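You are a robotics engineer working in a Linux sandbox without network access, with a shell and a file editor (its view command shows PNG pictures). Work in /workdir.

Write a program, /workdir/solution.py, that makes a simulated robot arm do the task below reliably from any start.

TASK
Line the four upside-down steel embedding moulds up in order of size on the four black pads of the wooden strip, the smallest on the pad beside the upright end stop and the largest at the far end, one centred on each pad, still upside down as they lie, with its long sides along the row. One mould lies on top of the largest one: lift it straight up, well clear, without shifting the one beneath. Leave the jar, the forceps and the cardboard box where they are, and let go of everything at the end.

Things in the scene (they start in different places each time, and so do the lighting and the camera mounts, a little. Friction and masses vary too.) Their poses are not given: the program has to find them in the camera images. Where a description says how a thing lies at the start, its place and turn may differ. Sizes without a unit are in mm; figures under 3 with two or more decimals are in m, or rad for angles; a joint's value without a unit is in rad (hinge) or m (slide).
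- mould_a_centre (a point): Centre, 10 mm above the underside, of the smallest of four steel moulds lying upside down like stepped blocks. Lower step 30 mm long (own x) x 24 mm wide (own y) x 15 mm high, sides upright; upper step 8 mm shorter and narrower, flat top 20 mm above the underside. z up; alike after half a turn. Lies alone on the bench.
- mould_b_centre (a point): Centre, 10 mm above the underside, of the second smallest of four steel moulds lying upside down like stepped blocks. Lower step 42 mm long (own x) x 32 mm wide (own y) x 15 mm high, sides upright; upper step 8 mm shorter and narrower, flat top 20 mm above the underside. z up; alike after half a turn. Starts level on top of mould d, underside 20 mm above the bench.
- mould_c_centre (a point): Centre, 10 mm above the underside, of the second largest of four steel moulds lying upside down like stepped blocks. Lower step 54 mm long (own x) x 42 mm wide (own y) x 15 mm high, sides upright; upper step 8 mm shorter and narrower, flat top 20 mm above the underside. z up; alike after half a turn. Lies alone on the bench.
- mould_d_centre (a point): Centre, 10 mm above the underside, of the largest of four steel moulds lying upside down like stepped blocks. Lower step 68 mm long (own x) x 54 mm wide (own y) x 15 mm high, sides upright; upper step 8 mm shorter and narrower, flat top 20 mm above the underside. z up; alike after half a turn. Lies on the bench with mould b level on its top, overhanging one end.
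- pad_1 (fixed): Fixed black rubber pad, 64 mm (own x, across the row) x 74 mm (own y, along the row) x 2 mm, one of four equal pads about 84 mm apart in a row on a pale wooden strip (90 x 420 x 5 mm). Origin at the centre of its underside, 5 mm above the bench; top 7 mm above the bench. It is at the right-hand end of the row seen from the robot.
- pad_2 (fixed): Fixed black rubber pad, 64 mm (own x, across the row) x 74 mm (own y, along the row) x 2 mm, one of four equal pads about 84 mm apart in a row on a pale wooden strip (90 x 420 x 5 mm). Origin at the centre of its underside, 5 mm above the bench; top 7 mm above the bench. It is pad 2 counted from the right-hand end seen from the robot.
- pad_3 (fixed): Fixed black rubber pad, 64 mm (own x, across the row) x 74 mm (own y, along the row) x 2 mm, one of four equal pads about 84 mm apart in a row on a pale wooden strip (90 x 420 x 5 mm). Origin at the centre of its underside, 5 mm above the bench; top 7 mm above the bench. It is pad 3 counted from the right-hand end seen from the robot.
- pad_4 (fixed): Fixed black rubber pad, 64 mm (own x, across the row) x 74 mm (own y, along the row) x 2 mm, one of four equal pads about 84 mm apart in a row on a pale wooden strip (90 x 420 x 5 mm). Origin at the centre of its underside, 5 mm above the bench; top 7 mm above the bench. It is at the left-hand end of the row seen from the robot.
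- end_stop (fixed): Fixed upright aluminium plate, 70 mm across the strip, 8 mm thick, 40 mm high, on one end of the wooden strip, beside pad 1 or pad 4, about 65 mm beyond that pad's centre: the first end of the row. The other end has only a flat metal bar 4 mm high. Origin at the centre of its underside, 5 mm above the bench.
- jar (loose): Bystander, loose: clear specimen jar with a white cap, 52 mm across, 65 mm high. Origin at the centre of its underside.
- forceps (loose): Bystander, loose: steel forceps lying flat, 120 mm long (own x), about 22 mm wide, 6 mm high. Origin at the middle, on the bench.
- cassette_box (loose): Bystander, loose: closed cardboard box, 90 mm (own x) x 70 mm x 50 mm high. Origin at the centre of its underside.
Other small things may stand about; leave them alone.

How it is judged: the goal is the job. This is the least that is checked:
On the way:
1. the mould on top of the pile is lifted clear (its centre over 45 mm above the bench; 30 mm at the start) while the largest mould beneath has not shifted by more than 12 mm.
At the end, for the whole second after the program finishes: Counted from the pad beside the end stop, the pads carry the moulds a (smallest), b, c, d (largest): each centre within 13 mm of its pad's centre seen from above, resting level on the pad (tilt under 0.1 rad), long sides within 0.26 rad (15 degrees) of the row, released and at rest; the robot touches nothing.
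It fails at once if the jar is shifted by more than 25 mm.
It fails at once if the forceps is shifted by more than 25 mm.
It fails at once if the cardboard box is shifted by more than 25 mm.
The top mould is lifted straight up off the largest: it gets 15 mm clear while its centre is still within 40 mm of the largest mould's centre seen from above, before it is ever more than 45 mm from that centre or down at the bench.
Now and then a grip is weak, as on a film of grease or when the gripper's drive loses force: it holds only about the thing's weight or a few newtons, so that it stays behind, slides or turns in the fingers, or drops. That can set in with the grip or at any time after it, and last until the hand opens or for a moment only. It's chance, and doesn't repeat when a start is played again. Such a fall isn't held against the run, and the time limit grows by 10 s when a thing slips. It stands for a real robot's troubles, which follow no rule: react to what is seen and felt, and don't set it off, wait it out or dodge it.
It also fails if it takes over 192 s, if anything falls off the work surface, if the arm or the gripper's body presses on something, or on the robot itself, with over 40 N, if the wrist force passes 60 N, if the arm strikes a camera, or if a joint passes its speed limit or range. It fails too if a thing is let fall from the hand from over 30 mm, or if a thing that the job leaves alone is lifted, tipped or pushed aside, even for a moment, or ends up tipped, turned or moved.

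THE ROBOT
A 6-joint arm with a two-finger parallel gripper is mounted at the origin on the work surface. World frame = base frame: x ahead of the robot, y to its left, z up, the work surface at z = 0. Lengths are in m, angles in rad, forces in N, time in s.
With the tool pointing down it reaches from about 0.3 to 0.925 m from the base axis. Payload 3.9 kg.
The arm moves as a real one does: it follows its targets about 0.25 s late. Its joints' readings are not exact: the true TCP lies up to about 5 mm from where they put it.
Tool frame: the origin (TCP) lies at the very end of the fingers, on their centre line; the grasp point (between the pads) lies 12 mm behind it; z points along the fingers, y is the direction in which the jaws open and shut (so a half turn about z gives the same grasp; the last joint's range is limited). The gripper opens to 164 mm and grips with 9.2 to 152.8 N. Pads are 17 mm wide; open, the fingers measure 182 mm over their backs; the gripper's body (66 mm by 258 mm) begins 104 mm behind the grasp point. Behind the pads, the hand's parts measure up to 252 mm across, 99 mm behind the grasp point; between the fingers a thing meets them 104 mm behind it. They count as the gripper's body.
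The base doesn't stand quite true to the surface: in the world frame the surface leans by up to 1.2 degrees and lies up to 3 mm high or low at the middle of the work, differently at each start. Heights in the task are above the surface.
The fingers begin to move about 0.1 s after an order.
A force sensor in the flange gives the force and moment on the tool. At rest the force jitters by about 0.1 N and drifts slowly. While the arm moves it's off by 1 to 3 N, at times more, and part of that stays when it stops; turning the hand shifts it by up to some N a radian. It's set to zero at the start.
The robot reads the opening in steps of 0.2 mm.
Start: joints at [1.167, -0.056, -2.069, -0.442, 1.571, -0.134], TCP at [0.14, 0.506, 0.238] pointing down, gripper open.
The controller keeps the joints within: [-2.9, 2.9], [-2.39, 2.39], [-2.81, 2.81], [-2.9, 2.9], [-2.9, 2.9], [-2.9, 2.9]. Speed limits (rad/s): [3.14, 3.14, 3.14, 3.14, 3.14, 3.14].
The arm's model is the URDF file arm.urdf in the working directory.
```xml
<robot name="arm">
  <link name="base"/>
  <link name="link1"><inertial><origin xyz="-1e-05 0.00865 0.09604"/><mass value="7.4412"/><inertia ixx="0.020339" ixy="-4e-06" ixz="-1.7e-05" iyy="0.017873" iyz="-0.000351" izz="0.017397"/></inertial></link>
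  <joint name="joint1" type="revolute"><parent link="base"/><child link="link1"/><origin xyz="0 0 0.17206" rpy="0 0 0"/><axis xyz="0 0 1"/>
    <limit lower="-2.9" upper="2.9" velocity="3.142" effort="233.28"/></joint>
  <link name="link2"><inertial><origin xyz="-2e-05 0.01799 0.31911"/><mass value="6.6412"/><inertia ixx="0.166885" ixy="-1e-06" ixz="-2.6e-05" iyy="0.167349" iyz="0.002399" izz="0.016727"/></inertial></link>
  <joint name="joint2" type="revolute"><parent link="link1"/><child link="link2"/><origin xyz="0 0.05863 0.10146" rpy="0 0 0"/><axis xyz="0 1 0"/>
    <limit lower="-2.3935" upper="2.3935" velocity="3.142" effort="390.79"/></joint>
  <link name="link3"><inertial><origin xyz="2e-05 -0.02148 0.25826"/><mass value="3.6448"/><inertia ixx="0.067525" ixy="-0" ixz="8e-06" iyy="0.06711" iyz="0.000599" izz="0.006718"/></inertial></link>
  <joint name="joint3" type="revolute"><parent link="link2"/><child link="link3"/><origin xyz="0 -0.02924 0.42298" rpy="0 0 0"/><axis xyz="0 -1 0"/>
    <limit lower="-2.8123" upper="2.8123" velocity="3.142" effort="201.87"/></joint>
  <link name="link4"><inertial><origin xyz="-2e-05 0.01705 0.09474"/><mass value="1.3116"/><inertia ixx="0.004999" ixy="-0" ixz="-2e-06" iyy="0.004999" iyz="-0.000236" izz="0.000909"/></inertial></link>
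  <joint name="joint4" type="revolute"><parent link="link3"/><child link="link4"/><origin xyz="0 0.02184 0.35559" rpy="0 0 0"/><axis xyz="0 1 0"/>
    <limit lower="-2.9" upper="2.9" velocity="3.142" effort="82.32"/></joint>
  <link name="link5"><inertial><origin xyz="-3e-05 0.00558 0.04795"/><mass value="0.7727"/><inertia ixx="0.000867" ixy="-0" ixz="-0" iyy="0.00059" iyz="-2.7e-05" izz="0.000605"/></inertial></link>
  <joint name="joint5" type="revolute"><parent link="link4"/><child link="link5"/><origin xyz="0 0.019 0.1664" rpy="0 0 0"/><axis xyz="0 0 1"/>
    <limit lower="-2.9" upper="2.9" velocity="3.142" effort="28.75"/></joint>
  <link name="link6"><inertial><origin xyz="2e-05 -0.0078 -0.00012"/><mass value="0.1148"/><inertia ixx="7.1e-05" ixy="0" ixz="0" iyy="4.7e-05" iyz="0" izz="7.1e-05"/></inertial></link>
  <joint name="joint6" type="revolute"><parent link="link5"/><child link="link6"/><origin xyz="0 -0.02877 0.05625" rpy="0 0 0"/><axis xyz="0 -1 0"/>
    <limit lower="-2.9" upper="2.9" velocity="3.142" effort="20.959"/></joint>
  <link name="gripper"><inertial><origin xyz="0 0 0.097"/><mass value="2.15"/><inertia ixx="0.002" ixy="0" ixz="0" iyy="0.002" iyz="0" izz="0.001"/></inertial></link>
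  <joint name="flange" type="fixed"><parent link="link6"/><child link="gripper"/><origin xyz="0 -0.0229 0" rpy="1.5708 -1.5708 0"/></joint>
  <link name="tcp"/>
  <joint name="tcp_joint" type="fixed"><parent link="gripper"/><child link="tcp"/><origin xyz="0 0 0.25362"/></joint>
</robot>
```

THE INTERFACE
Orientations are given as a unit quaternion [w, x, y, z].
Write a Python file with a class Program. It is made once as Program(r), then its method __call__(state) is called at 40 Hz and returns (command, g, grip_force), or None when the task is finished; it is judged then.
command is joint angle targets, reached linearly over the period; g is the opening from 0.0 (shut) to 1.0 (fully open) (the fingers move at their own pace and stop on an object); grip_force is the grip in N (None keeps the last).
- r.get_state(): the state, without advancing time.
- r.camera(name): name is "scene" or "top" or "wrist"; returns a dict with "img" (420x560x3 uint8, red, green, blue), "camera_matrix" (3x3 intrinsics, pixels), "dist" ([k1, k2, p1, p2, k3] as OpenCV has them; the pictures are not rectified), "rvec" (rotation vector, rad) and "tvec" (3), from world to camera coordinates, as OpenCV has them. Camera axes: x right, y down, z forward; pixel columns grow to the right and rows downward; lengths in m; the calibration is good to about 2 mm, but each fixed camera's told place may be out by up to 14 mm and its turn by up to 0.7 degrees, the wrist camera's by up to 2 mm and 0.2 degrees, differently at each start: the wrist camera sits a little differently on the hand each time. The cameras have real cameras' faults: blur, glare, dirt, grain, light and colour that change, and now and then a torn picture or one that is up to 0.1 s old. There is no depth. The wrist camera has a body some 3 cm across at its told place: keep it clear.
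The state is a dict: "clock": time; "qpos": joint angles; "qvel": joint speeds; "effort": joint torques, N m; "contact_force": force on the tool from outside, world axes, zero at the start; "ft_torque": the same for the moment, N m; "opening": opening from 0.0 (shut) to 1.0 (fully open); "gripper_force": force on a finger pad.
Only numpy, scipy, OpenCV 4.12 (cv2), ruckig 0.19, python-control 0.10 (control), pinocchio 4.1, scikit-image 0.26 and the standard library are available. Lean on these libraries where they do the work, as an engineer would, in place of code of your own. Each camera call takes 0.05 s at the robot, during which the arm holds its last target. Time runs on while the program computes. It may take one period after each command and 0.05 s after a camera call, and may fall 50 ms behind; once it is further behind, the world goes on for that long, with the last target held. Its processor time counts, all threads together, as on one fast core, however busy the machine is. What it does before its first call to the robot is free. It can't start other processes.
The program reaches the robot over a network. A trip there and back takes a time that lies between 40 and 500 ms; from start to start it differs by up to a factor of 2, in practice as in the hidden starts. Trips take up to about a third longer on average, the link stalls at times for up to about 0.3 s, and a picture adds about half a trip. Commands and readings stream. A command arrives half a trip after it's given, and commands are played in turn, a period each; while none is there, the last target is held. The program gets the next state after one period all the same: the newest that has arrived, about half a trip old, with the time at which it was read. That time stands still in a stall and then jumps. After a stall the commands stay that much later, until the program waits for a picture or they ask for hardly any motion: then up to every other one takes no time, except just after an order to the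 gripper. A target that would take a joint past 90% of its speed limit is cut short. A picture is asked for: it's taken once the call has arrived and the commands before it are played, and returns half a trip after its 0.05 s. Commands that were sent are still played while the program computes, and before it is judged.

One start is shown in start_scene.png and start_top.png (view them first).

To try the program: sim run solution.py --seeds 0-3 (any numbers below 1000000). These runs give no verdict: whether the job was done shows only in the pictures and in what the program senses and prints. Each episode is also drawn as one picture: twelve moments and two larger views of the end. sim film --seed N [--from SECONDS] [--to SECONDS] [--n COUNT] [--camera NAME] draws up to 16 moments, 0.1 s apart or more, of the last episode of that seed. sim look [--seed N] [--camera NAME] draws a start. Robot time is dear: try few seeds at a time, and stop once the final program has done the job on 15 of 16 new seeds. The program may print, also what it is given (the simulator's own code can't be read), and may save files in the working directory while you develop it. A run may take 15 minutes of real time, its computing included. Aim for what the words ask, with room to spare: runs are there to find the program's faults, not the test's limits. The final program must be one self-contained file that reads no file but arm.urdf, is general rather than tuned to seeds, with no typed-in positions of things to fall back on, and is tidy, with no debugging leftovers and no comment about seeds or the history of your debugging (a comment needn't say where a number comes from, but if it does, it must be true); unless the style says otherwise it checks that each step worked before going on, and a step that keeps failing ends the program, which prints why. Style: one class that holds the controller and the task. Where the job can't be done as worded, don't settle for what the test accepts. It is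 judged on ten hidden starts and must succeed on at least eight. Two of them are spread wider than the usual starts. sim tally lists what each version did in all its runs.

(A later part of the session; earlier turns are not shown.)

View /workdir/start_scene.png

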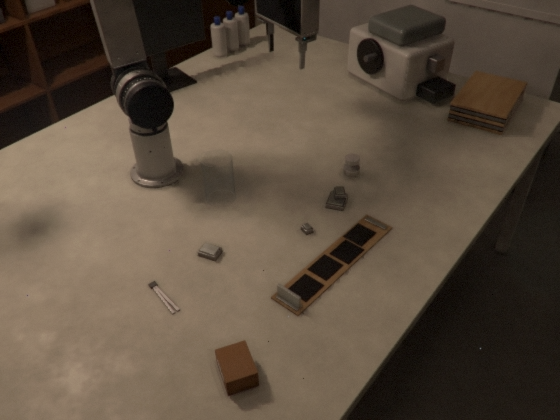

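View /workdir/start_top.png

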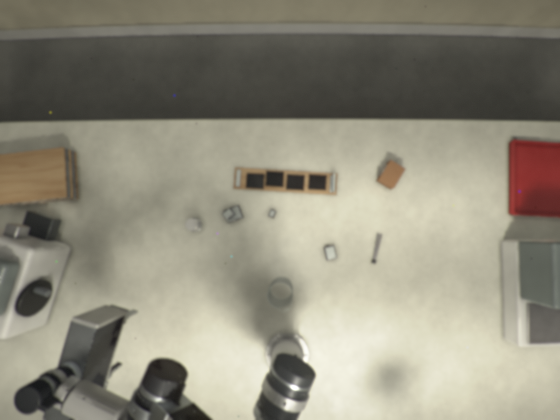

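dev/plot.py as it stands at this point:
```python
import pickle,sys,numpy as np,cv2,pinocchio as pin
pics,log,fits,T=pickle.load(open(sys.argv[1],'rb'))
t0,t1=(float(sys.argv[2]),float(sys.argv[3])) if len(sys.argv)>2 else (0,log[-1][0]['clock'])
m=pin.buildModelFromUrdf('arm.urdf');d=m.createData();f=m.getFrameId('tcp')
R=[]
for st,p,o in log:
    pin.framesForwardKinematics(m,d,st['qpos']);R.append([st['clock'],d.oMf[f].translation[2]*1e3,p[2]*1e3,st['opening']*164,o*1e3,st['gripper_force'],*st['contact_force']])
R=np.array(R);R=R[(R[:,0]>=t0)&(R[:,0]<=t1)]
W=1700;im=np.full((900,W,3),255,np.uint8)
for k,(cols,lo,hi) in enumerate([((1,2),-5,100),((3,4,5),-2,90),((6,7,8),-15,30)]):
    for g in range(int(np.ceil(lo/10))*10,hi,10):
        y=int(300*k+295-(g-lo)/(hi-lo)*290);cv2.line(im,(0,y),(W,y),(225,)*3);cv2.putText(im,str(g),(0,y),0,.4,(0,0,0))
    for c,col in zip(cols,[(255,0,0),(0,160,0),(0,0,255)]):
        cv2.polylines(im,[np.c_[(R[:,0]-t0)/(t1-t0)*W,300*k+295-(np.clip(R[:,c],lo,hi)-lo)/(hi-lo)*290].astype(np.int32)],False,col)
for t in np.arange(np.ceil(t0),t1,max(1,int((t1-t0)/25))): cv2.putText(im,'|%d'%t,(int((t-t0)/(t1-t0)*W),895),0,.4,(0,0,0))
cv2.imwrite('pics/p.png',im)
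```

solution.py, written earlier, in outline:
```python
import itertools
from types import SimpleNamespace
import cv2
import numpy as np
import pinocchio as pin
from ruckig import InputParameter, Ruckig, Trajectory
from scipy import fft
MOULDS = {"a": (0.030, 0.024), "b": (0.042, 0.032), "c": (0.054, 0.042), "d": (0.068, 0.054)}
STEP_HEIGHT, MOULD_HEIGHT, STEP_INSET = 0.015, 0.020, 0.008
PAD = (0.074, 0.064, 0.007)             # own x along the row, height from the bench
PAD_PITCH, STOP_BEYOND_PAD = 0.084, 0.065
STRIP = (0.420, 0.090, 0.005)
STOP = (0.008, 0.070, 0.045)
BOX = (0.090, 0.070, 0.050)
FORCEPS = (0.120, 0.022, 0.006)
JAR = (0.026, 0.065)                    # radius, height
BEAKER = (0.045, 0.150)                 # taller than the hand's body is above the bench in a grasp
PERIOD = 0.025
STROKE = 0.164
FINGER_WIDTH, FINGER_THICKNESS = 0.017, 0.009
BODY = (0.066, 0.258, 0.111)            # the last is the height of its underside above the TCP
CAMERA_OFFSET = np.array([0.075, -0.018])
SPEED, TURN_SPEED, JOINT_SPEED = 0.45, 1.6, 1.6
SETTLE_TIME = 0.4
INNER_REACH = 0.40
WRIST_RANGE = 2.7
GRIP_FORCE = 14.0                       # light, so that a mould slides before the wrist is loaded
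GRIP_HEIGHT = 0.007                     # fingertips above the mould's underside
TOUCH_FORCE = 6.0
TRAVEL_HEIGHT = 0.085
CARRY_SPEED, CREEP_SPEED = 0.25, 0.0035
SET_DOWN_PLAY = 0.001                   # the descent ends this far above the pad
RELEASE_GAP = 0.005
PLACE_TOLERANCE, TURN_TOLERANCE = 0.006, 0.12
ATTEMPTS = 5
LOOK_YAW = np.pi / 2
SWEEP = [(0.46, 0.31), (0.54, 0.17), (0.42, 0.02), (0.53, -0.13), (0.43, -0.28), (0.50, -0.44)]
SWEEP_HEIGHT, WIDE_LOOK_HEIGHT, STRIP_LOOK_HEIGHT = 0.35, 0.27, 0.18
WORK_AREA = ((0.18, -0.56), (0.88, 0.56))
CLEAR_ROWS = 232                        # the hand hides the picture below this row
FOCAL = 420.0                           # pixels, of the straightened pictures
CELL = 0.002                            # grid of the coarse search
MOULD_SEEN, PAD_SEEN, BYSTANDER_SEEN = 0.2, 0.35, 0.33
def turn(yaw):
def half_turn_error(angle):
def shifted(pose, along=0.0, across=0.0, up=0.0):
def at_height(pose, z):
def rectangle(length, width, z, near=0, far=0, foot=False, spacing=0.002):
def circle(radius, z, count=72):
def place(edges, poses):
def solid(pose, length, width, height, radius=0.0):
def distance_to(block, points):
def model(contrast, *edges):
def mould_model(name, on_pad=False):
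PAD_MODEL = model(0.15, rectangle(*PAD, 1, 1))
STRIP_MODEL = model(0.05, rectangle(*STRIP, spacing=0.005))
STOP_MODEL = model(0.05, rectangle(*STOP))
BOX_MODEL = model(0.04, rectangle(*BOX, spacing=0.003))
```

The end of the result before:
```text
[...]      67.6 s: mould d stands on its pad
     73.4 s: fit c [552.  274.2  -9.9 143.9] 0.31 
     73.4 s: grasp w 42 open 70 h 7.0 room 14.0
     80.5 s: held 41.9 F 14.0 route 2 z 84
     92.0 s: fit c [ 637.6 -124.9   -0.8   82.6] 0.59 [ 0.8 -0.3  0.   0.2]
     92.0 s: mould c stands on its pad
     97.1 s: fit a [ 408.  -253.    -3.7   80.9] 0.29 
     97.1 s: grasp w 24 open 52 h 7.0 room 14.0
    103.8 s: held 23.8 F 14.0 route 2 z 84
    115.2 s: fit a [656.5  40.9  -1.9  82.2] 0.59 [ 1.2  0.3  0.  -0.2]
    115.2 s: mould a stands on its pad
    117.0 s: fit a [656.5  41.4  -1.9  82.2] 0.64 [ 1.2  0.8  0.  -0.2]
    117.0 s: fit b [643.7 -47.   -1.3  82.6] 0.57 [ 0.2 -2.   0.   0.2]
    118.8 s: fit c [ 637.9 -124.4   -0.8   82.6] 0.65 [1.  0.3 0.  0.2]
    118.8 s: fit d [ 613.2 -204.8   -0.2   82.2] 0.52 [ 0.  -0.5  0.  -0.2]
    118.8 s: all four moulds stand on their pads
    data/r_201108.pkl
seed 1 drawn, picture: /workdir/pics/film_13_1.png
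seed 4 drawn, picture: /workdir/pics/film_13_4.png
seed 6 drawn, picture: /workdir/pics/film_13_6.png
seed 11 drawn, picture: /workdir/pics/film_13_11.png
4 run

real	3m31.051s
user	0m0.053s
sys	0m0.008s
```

```bash
cd /workdir; python dev/plot.py data/r_502397.pkl 28 155; cp pics/p.png pics/p1.png; python dev/plot.py data/r_842487.pkl 25 120; cp pics/p.png pics/p2.png
```

View /workdir/pics/p1.png

View /workdir/pics/p2.png

View /workdir/pics/film_13_1.png

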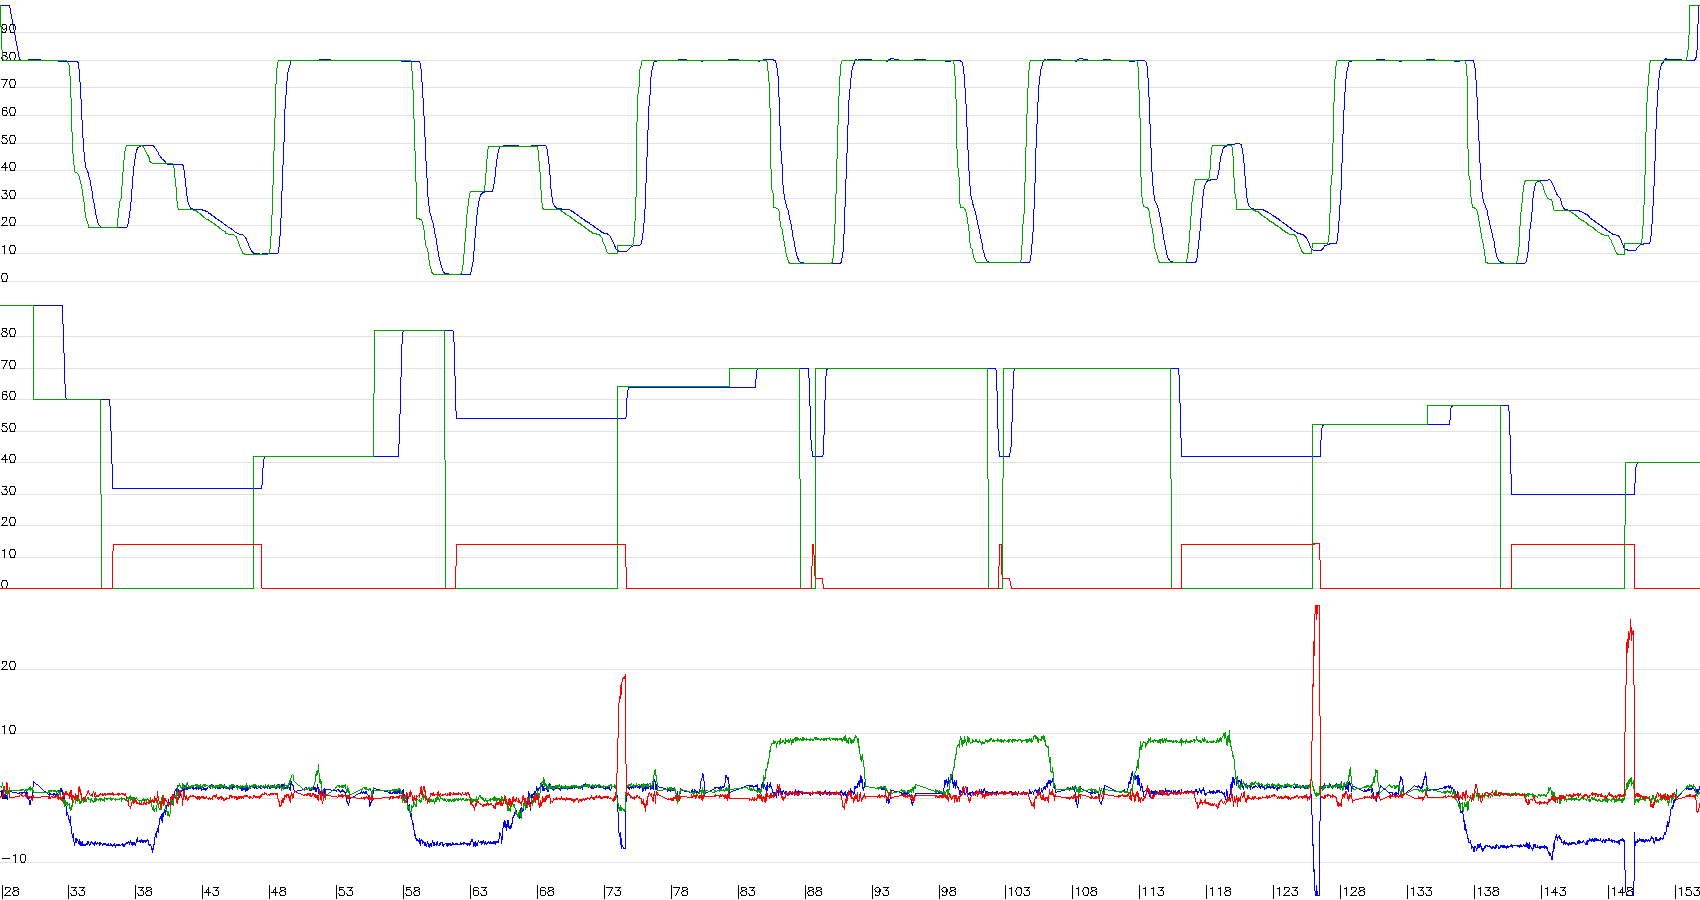

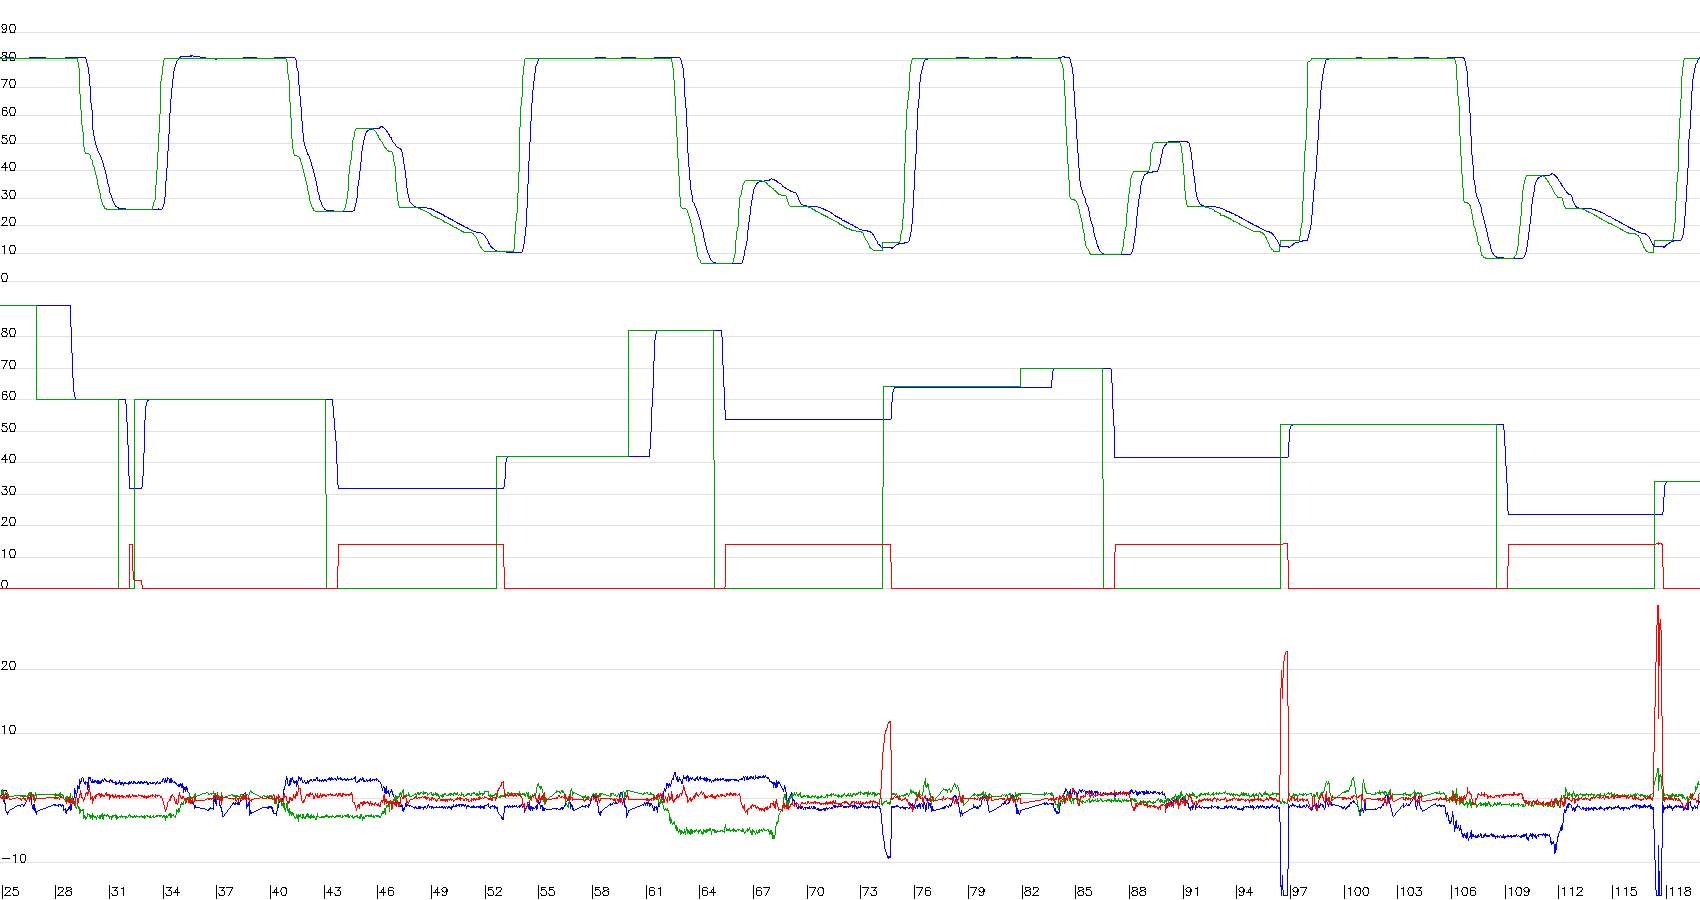

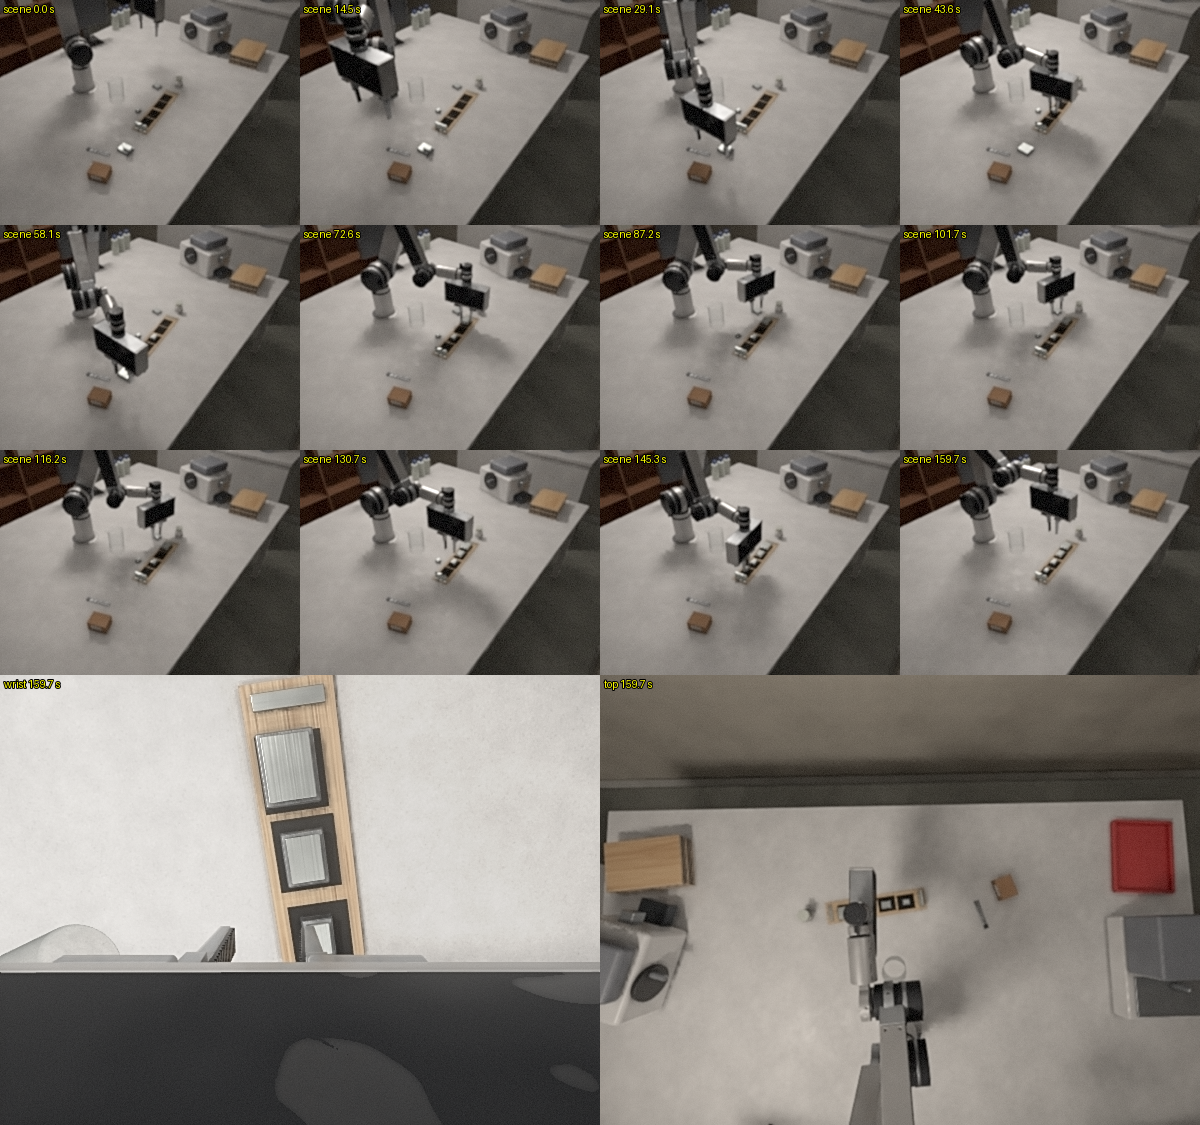

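```bash
cd /workdir; cat > dev/t5.py <<'E'
import sys,pickle,glob; sys.path.insert(0,'.')
from solution import *
import solution as so
cv2.setNumThreads(1)
np.set_printoptions(precision=1,suppress=True,linewidth=170)
m=pin.buildModelFromUrdf('arm.urdf');d=m.createData();f=m.getFrameId('tcp')
def fk(q): pin.framesForwardKinematics(m,d,q);return d.oMf[f].translation.copy()
R=[]
for fn in sorted(glob.glob('data/r_*')):
    pics,log,fits,T=pickle.load(open(fn,'rb')); V=[make_view(p) for p in pics]
    F={}
    for n,idx,p,q,h,a,rise in fits:
        if rise and len(idx)==3: F[n]=([V[i] for i in idx],p)
    # height of the TCP at the grip and at first touch
    P=np.array([fk(s['qpos']) for s,_,_ in log]);fz=np.array([s['contact_force'][2] for s,_,_ in log]);gf=np.array([s['gripper_force'] for s,_,_ in log])
    dz={}
    for n in 'abcd':
        i=np.nonzero((np.linalg.norm(P[:,:2]-T[n][:2],axis=1)<.005)&(fz>3.5)&(gf>5)&(P[:,2]<T[n][2]+.014))[0]
        j=np.nonzero((np.linalg.norm(P[:,:2]-F[n][1][:2],axis=1)<.002)&(gf>5)&(P[:,2]<F[n][1][2]+.012))[0]
        if len(i): dz[n]=P[i[0],2]-P[j,2].min()
    R.append((V,F,T,dz)); print(fn,{n:round((T[n][2]-F[n][1][2]-v)*1e3,1) for n,v in dz.items()})
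pickle.dump(R,open('/tmp/R.pkl','wb'))
for ins in (0,.0005,.001,.0015,.002,.003):
  for z in (.007,):
    o=[]
    for V,F,T,dz in R:
        for n in 'abcd':
            M=model(.15,rectangle(PAD[0]-ins,PAD[1]-ins,z,1,1));p=shifted(T[n],up=-.007)
            vs=min((V[6:8],V[8:10]),key=lambda v:abs(v[0].centre[1]-p[1]))
            pp,q=fit(vs,M,p,levels=6);o.append((q,(pp[2]-p[2])*1e3))
    print('pad',ins,np.mean(o,0).round(3).tolist(),np.std(o,0).round(2).tolist())
def mm(n,a,b,c):
    L,W=MOULDS[n]
    return model(.08,rectangle(L-.008-a,W-.008-a,.02,-1,-1),rectangle(L-b,W-b,.015,-1,1),rectangle(L-c,W-c,0,1,foot=True))
for a,b,c in [(0,0,0),(.001,0,0),(-.001,0,0),(.002,0,0),(0,.001,0),(0,-.001,0),(0,.002,0),(0,0,.001),(0,0,-.001),(.001,.001,0),(.001,.001,.001),(.002,.001,0)]:
    Q=[];e=[];bd=[]
    for V,F,T,dz in R:
        Z={}
        for n in 'abcd':
            p,q=fit(F[n][0],mm(n,a,b,c),F[n][1],levels=5);Q.append(q);Z[n]=p[2]
            if n in dz and n!='b': e.append((T[n][2]-p[2]-dz[n])*1e3)
        bd.append((Z['b']-Z['d']-.02)*1e3)
    print(a,b,c,'q %.3f e %.2f +- %.2f'%(np.mean(Q),np.mean(e),np.std(e)),np.array(bd))
E
python dev/t5.py
```

```text
data/r_000.pkl {'a': np.float64(-4.4), 'b': np.float64(-0.5), 'c': np.float64(-6.5), 'd': np.float64(-5.5)}
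data/r_201108.pkl {'a': np.float64(-4.4), 'b': np.float64(-1.8), 'c': np.float64(-5.0), 'd': np.float64(-1.2)}
data/r_502397.pkl {'a': np.float64(-2.9), 'c': np.float64(-3.2), 'd': np.float64(-2.1)}
data/r_507957.pkl {'d': np.float64(-2.1)}
data/r_842487.pkl {'a': np.float64(-3.6), 'c': np.float64(-2.8), 'd': np.float64(-2.0)}
pad 0 [0.596, 0.023] [0.02, 0.27]
pad 0.0005 [0.609, 0.581] [0.03, 0.22]
pad 0.001 [0.617, 1.153] [0.03, 0.26]
pad 0.0015 [0.619, 1.809] [0.03, 0.28]
pad 0.002 [0.616, 2.367] [0.03, 0.24]
pad 0.003 [0.59, 3.356] [0.03, 0.29]
0 0 0 q 0.316 e -3.54 +- 1.47 [-1.1  0.3 -2.9 -2.7 -1. ]
0.001 0 0 q 0.317 e -4.13 +- 1.48 [-1.7 -0.1 -3.6 -3.5 -1.7]
-0.001 0 0 q 0.300 e -2.42 +- 2.07 [-0.4  3.8 -2.7 -1.4 -0.4]
0.002 0 0 q 0.303 e -4.61 +- 1.30 [-1.7 -1.2 -4.  -4.4 -2.5]
0 0.001 0 q 0.296 e -3.37 +- 2.29 [ 0.9  1.9 -5.3 -3.1 -1.7]
0 -0.001 0 q 0.330 e -3.01 +- 1.86 [-2.3  1.7 -2.7 -1.3 -0.8]
0 0.002 0 q 0.276 e -2.82 +- 2.88 [-0.8  1.4 -3.6 -1.8 -2.3]
0 0 0.001 q 0.306 e -3.30 +- 1.63 [-0.   0.1 -4.2 -2.9 -1.6]
0 0 -0.001 q 0.325 e -3.15 +- 2.12 [-0.2  5.1 -2.7 -2.  -1.4]
0.001 0.001 0 q 0.296 e -4.15 +- 1.71 [-0.   1.2 -0.2 -3.9 -1.7]
0.001 0.001 0.001 q 0.287 e -4.31 +- 2.02 [-0.4 -0.3 -6.2 -5.4 -1.6]
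0.002 0.001 0 q 0.285 e -6.21 +- 2.26 [-0.8 -2.6 -0.4 -5.6 -5.5]
```

```bash
cd /workdir; cat > dev/t6.py <<'E'
import sys,pickle,glob; sys.path.insert(0,'.')
from solution import *
cv2.setNumThreads(1)
np.set_printoptions(precision=1,suppress=True,linewidth=170)
R=pickle.load(open('/tmp/R.pkl','rb'))
for n,v in zip('acd',(.003,.0039,.0037)): R[0][3][n]-=v   # the touch test went below the grip height
PZ=[]
for V,F,T,dz in R:
    o=[]
    for n in 'abcd':
        p=shifted(T[n],up=-.007);vs=min((V[6:8],V[8:10]),key=lambda v:abs(v[0].centre[1]-p[1]))
        r=[(*fit(vs,model(.15,rectangle(PAD[0]-i,PAD[1]-i,.006,1,1)),p,levels=6),i) for i in np.arange(0,.0041,.0005)]
        pp,q,i=max(r,key=lambda x:x[1]);o.append((i*1e3,(pp[2]-p[2])*1e3))
    print(np.array(o).T.ravel());PZ.append(np.mean(o,0)[1]*1e-3)
def mm(n,a,b,c):
    L,W=MOULDS[n]
    return model(.08,rectangle(L-.008-a,W-.008-a,.02,-1,-1),rectangle(L-b,W-b,.015,-1,1),rectangle(L-c,W-c,0,1,foot=True))
G=[(a,b,b) for a in (0,.001,.002) for b in (0,-.001,-.002,-.003)]
A={}
for k,(V,F,T,dz) in enumerate(R):
    for n in 'abcd':
        A[k,n]=[fit(F[n][0],mm(n,*g),F[n][1],levels=5) for g in G]
def ev(sel,label):
    e=[];bd=[];Q=[]
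    for k,(V,F,T,dz) in enumerate(R):
        Z={n:sel(A[k,n])[0][2] for n in 'abcd'};Q+=[sel(A[k,n])[1] for n in 'abcd']
        e+=[(T[n][2]+PZ[k]-Z[n]-dz[n])*1e3 for n in dz if n!='b'];bd.append((Z['b']-Z['d']-.02)*1e3)
    print(label,'q %.3f e %.2f +- %.2f'%(np.mean(Q),np.mean(e),np.std(e)),np.array(e),np.array(bd))
for i,g in enumerate(G): ev(lambda r:r[i],g)
ev(lambda r:max(r,key=lambda x:x[1]),'best')
print({k:G[int(np.argmax([x[1] for x in r]))][:2] for k,r in A.items()})
E
python dev/t6.py; python dev/plot.py data/r_201108.pkl 25 120
```

```text
[2.  1.5 1.5 1.5 3.5 2.9 2.9 2.6]
[1.5 1.5 1.5 2.  2.6 2.6 3.5 3. ]
[1.5 1.5 1.5 1.5 2.6 3.  2.6 2.8]
[1.5 1.5 1.  1.5 2.3 2.8 2.5 2.6]
[1.5 1.5 1.  1.5 2.8 2.6 2.3 2.4]
(0, 0, 0) q 0.316 e 0.06 +- 1.16 [ 1.4  0.6  1.4 -1.3 -2.2  1.7 -0.5 -0.8  1.   0.3 -1.  -0.4  0.6] [-1.1  0.3 -2.9 -2.7 -1. ]
(0, -0.001, -0.001) q 0.340 e 1.00 +- 1.60 [ 1.2  0.9  2.   1.4 -1.5  3.4  1.8  0.3  1.2  1.5 -0.1 -2.5  3.4] [-0.8 -0.9 -1.7  0.1  0.1]
(0, -0.002, -0.002) q 0.354 e 0.98 +- 1.31 [ 1.6  0.4  2.2  0.6 -1.9  2.9  1.6  0.9  1.   1.6 -0.7 -0.2  2.8] [ 0.2 -0.5 -1.   1.4  0.1]
(0, -0.003, -0.003) q 0.349 e 0.71 +- 1.26 [ 1.1 -0.7  2.3 -0.1 -1.9  2.1  1.6  0.1 -0.1  2.4  0.3  0.3  1.9] [ 1.7  0.8 -0.6  1.9 -0.6]
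(0.001, 0, 0) q 0.317 e -0.53 +- 1.45 [ 1.4  0.2  1.2 -1.3 -3.   1.4 -0.7 -2.1  0.2 -0.  -0.8 -3.  -0.4] [-1.7 -0.1 -3.6 -3.5 -1.7]
(0.001, -0.001, -0.001) q 0.339 e 0.29 +- 1.57 [ 1.1  0.6  1.   1.7 -3.   2.1  1.8 -0.6  0.6  0.1 -0.3 -2.8  1.5] [-2.1  2.3 -1.9 -0.1 -0.6]
(0.001, -0.002, -0.002) q 0.354 e 0.39 +- 1.36 [ 0.9 -0.2  0.8  0.4 -2.4  2.5  1.4 -0.6 -0.1  1.1 -0.7 -0.8  2.8] [-0.9 -0.1 -1.4  1.2  1.1]
(0.001, -0.003, -0.003) q 0.349 e -0.17 +- 1.27 [ 0.5 -2.2  0.3 -0.3 -3.   1.4  1.2 -0.1 -0.9  1.3 -1.   0.2  0.6] [-0.2  0.1 -0.4  1.4 -1. ]
(0.002, 0, 0) q 0.303 e -1.01 +- 1.57 [ 1.4  0.6  0.8 -1.6 -3.9  0.2 -0.7 -2.5 -0.3 -1.  -1.2 -3.6 -1.3] [-1.7 -1.2 -4.  -4.4 -2.5]
(0.002, -0.001, -0.001) q 0.324 e 0.00 +- 1.87 [ 1.1  0.9  1.4  2.3 -3.9  1.   2.  -1.6 -0.1 -0.4 -0.5 -3.4  1.3] [-1.3  1.4 -2.5 -0.7 -0.4]
(0.002, -0.002, -0.002) q 0.338 e 0.02 +- 1.86 [ 1.1 -0.7  0.3  1.2 -4.7  2.3  1.4 -1.  -1.3  0.7 -0.8 -1.   2.8] [-1.7 -1.1 -2.1  0.8  1.3]
(0.002, -0.003, -0.003) q 0.335 e -1.05 +- 1.53 [ 0.1 -3.4 -1.8  0.2 -4.5  0.6  0.8 -0.3 -1.8 -0.4 -2.  -0.  -1.3] [-2.1 -0.9 -0.4  0.4 -1.9]
best q 0.360 e 0.49 +- 1.19 [ 0.9  0.9  0.8 -0.1 -1.9  1.4  1.4 -0.1 -0.1  0.1 -0.7  0.3  3.4] [-1.1  0.1 -2.7 -0.1  0.9]
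{(0, 'a'): (0.001, -0.002), (0, 'b'): (0, -0.002), (0, 'c'): (0, -0.001), (0, 'd'): (0.001, -0.002), (1, 'a'): (0, -0.003), (1, 'b'): (0, -0.003), (1, 'c'): (0, -0.002), (1, 'd'): (0.001, -0.003), (2, 'a'): (0.001, -0.002), (2, 'b'): (0.001, -0.001), (2, 'c'): (0.001, -0.003), (2, 'd'): (0.001, -0.002), (3, 'a'): (0, -0.003), (3, 'b'): (0, -0.002), (3, 'c'): (0, -0.002), (3, 'd'): (0.001, -0.001), (4, 'a'): (0.001, -0.002), (4, 'b'): (0, -0.003), (4, 'c'): (0, -0.003), (4, 'd'): (0, -0.001)}
```

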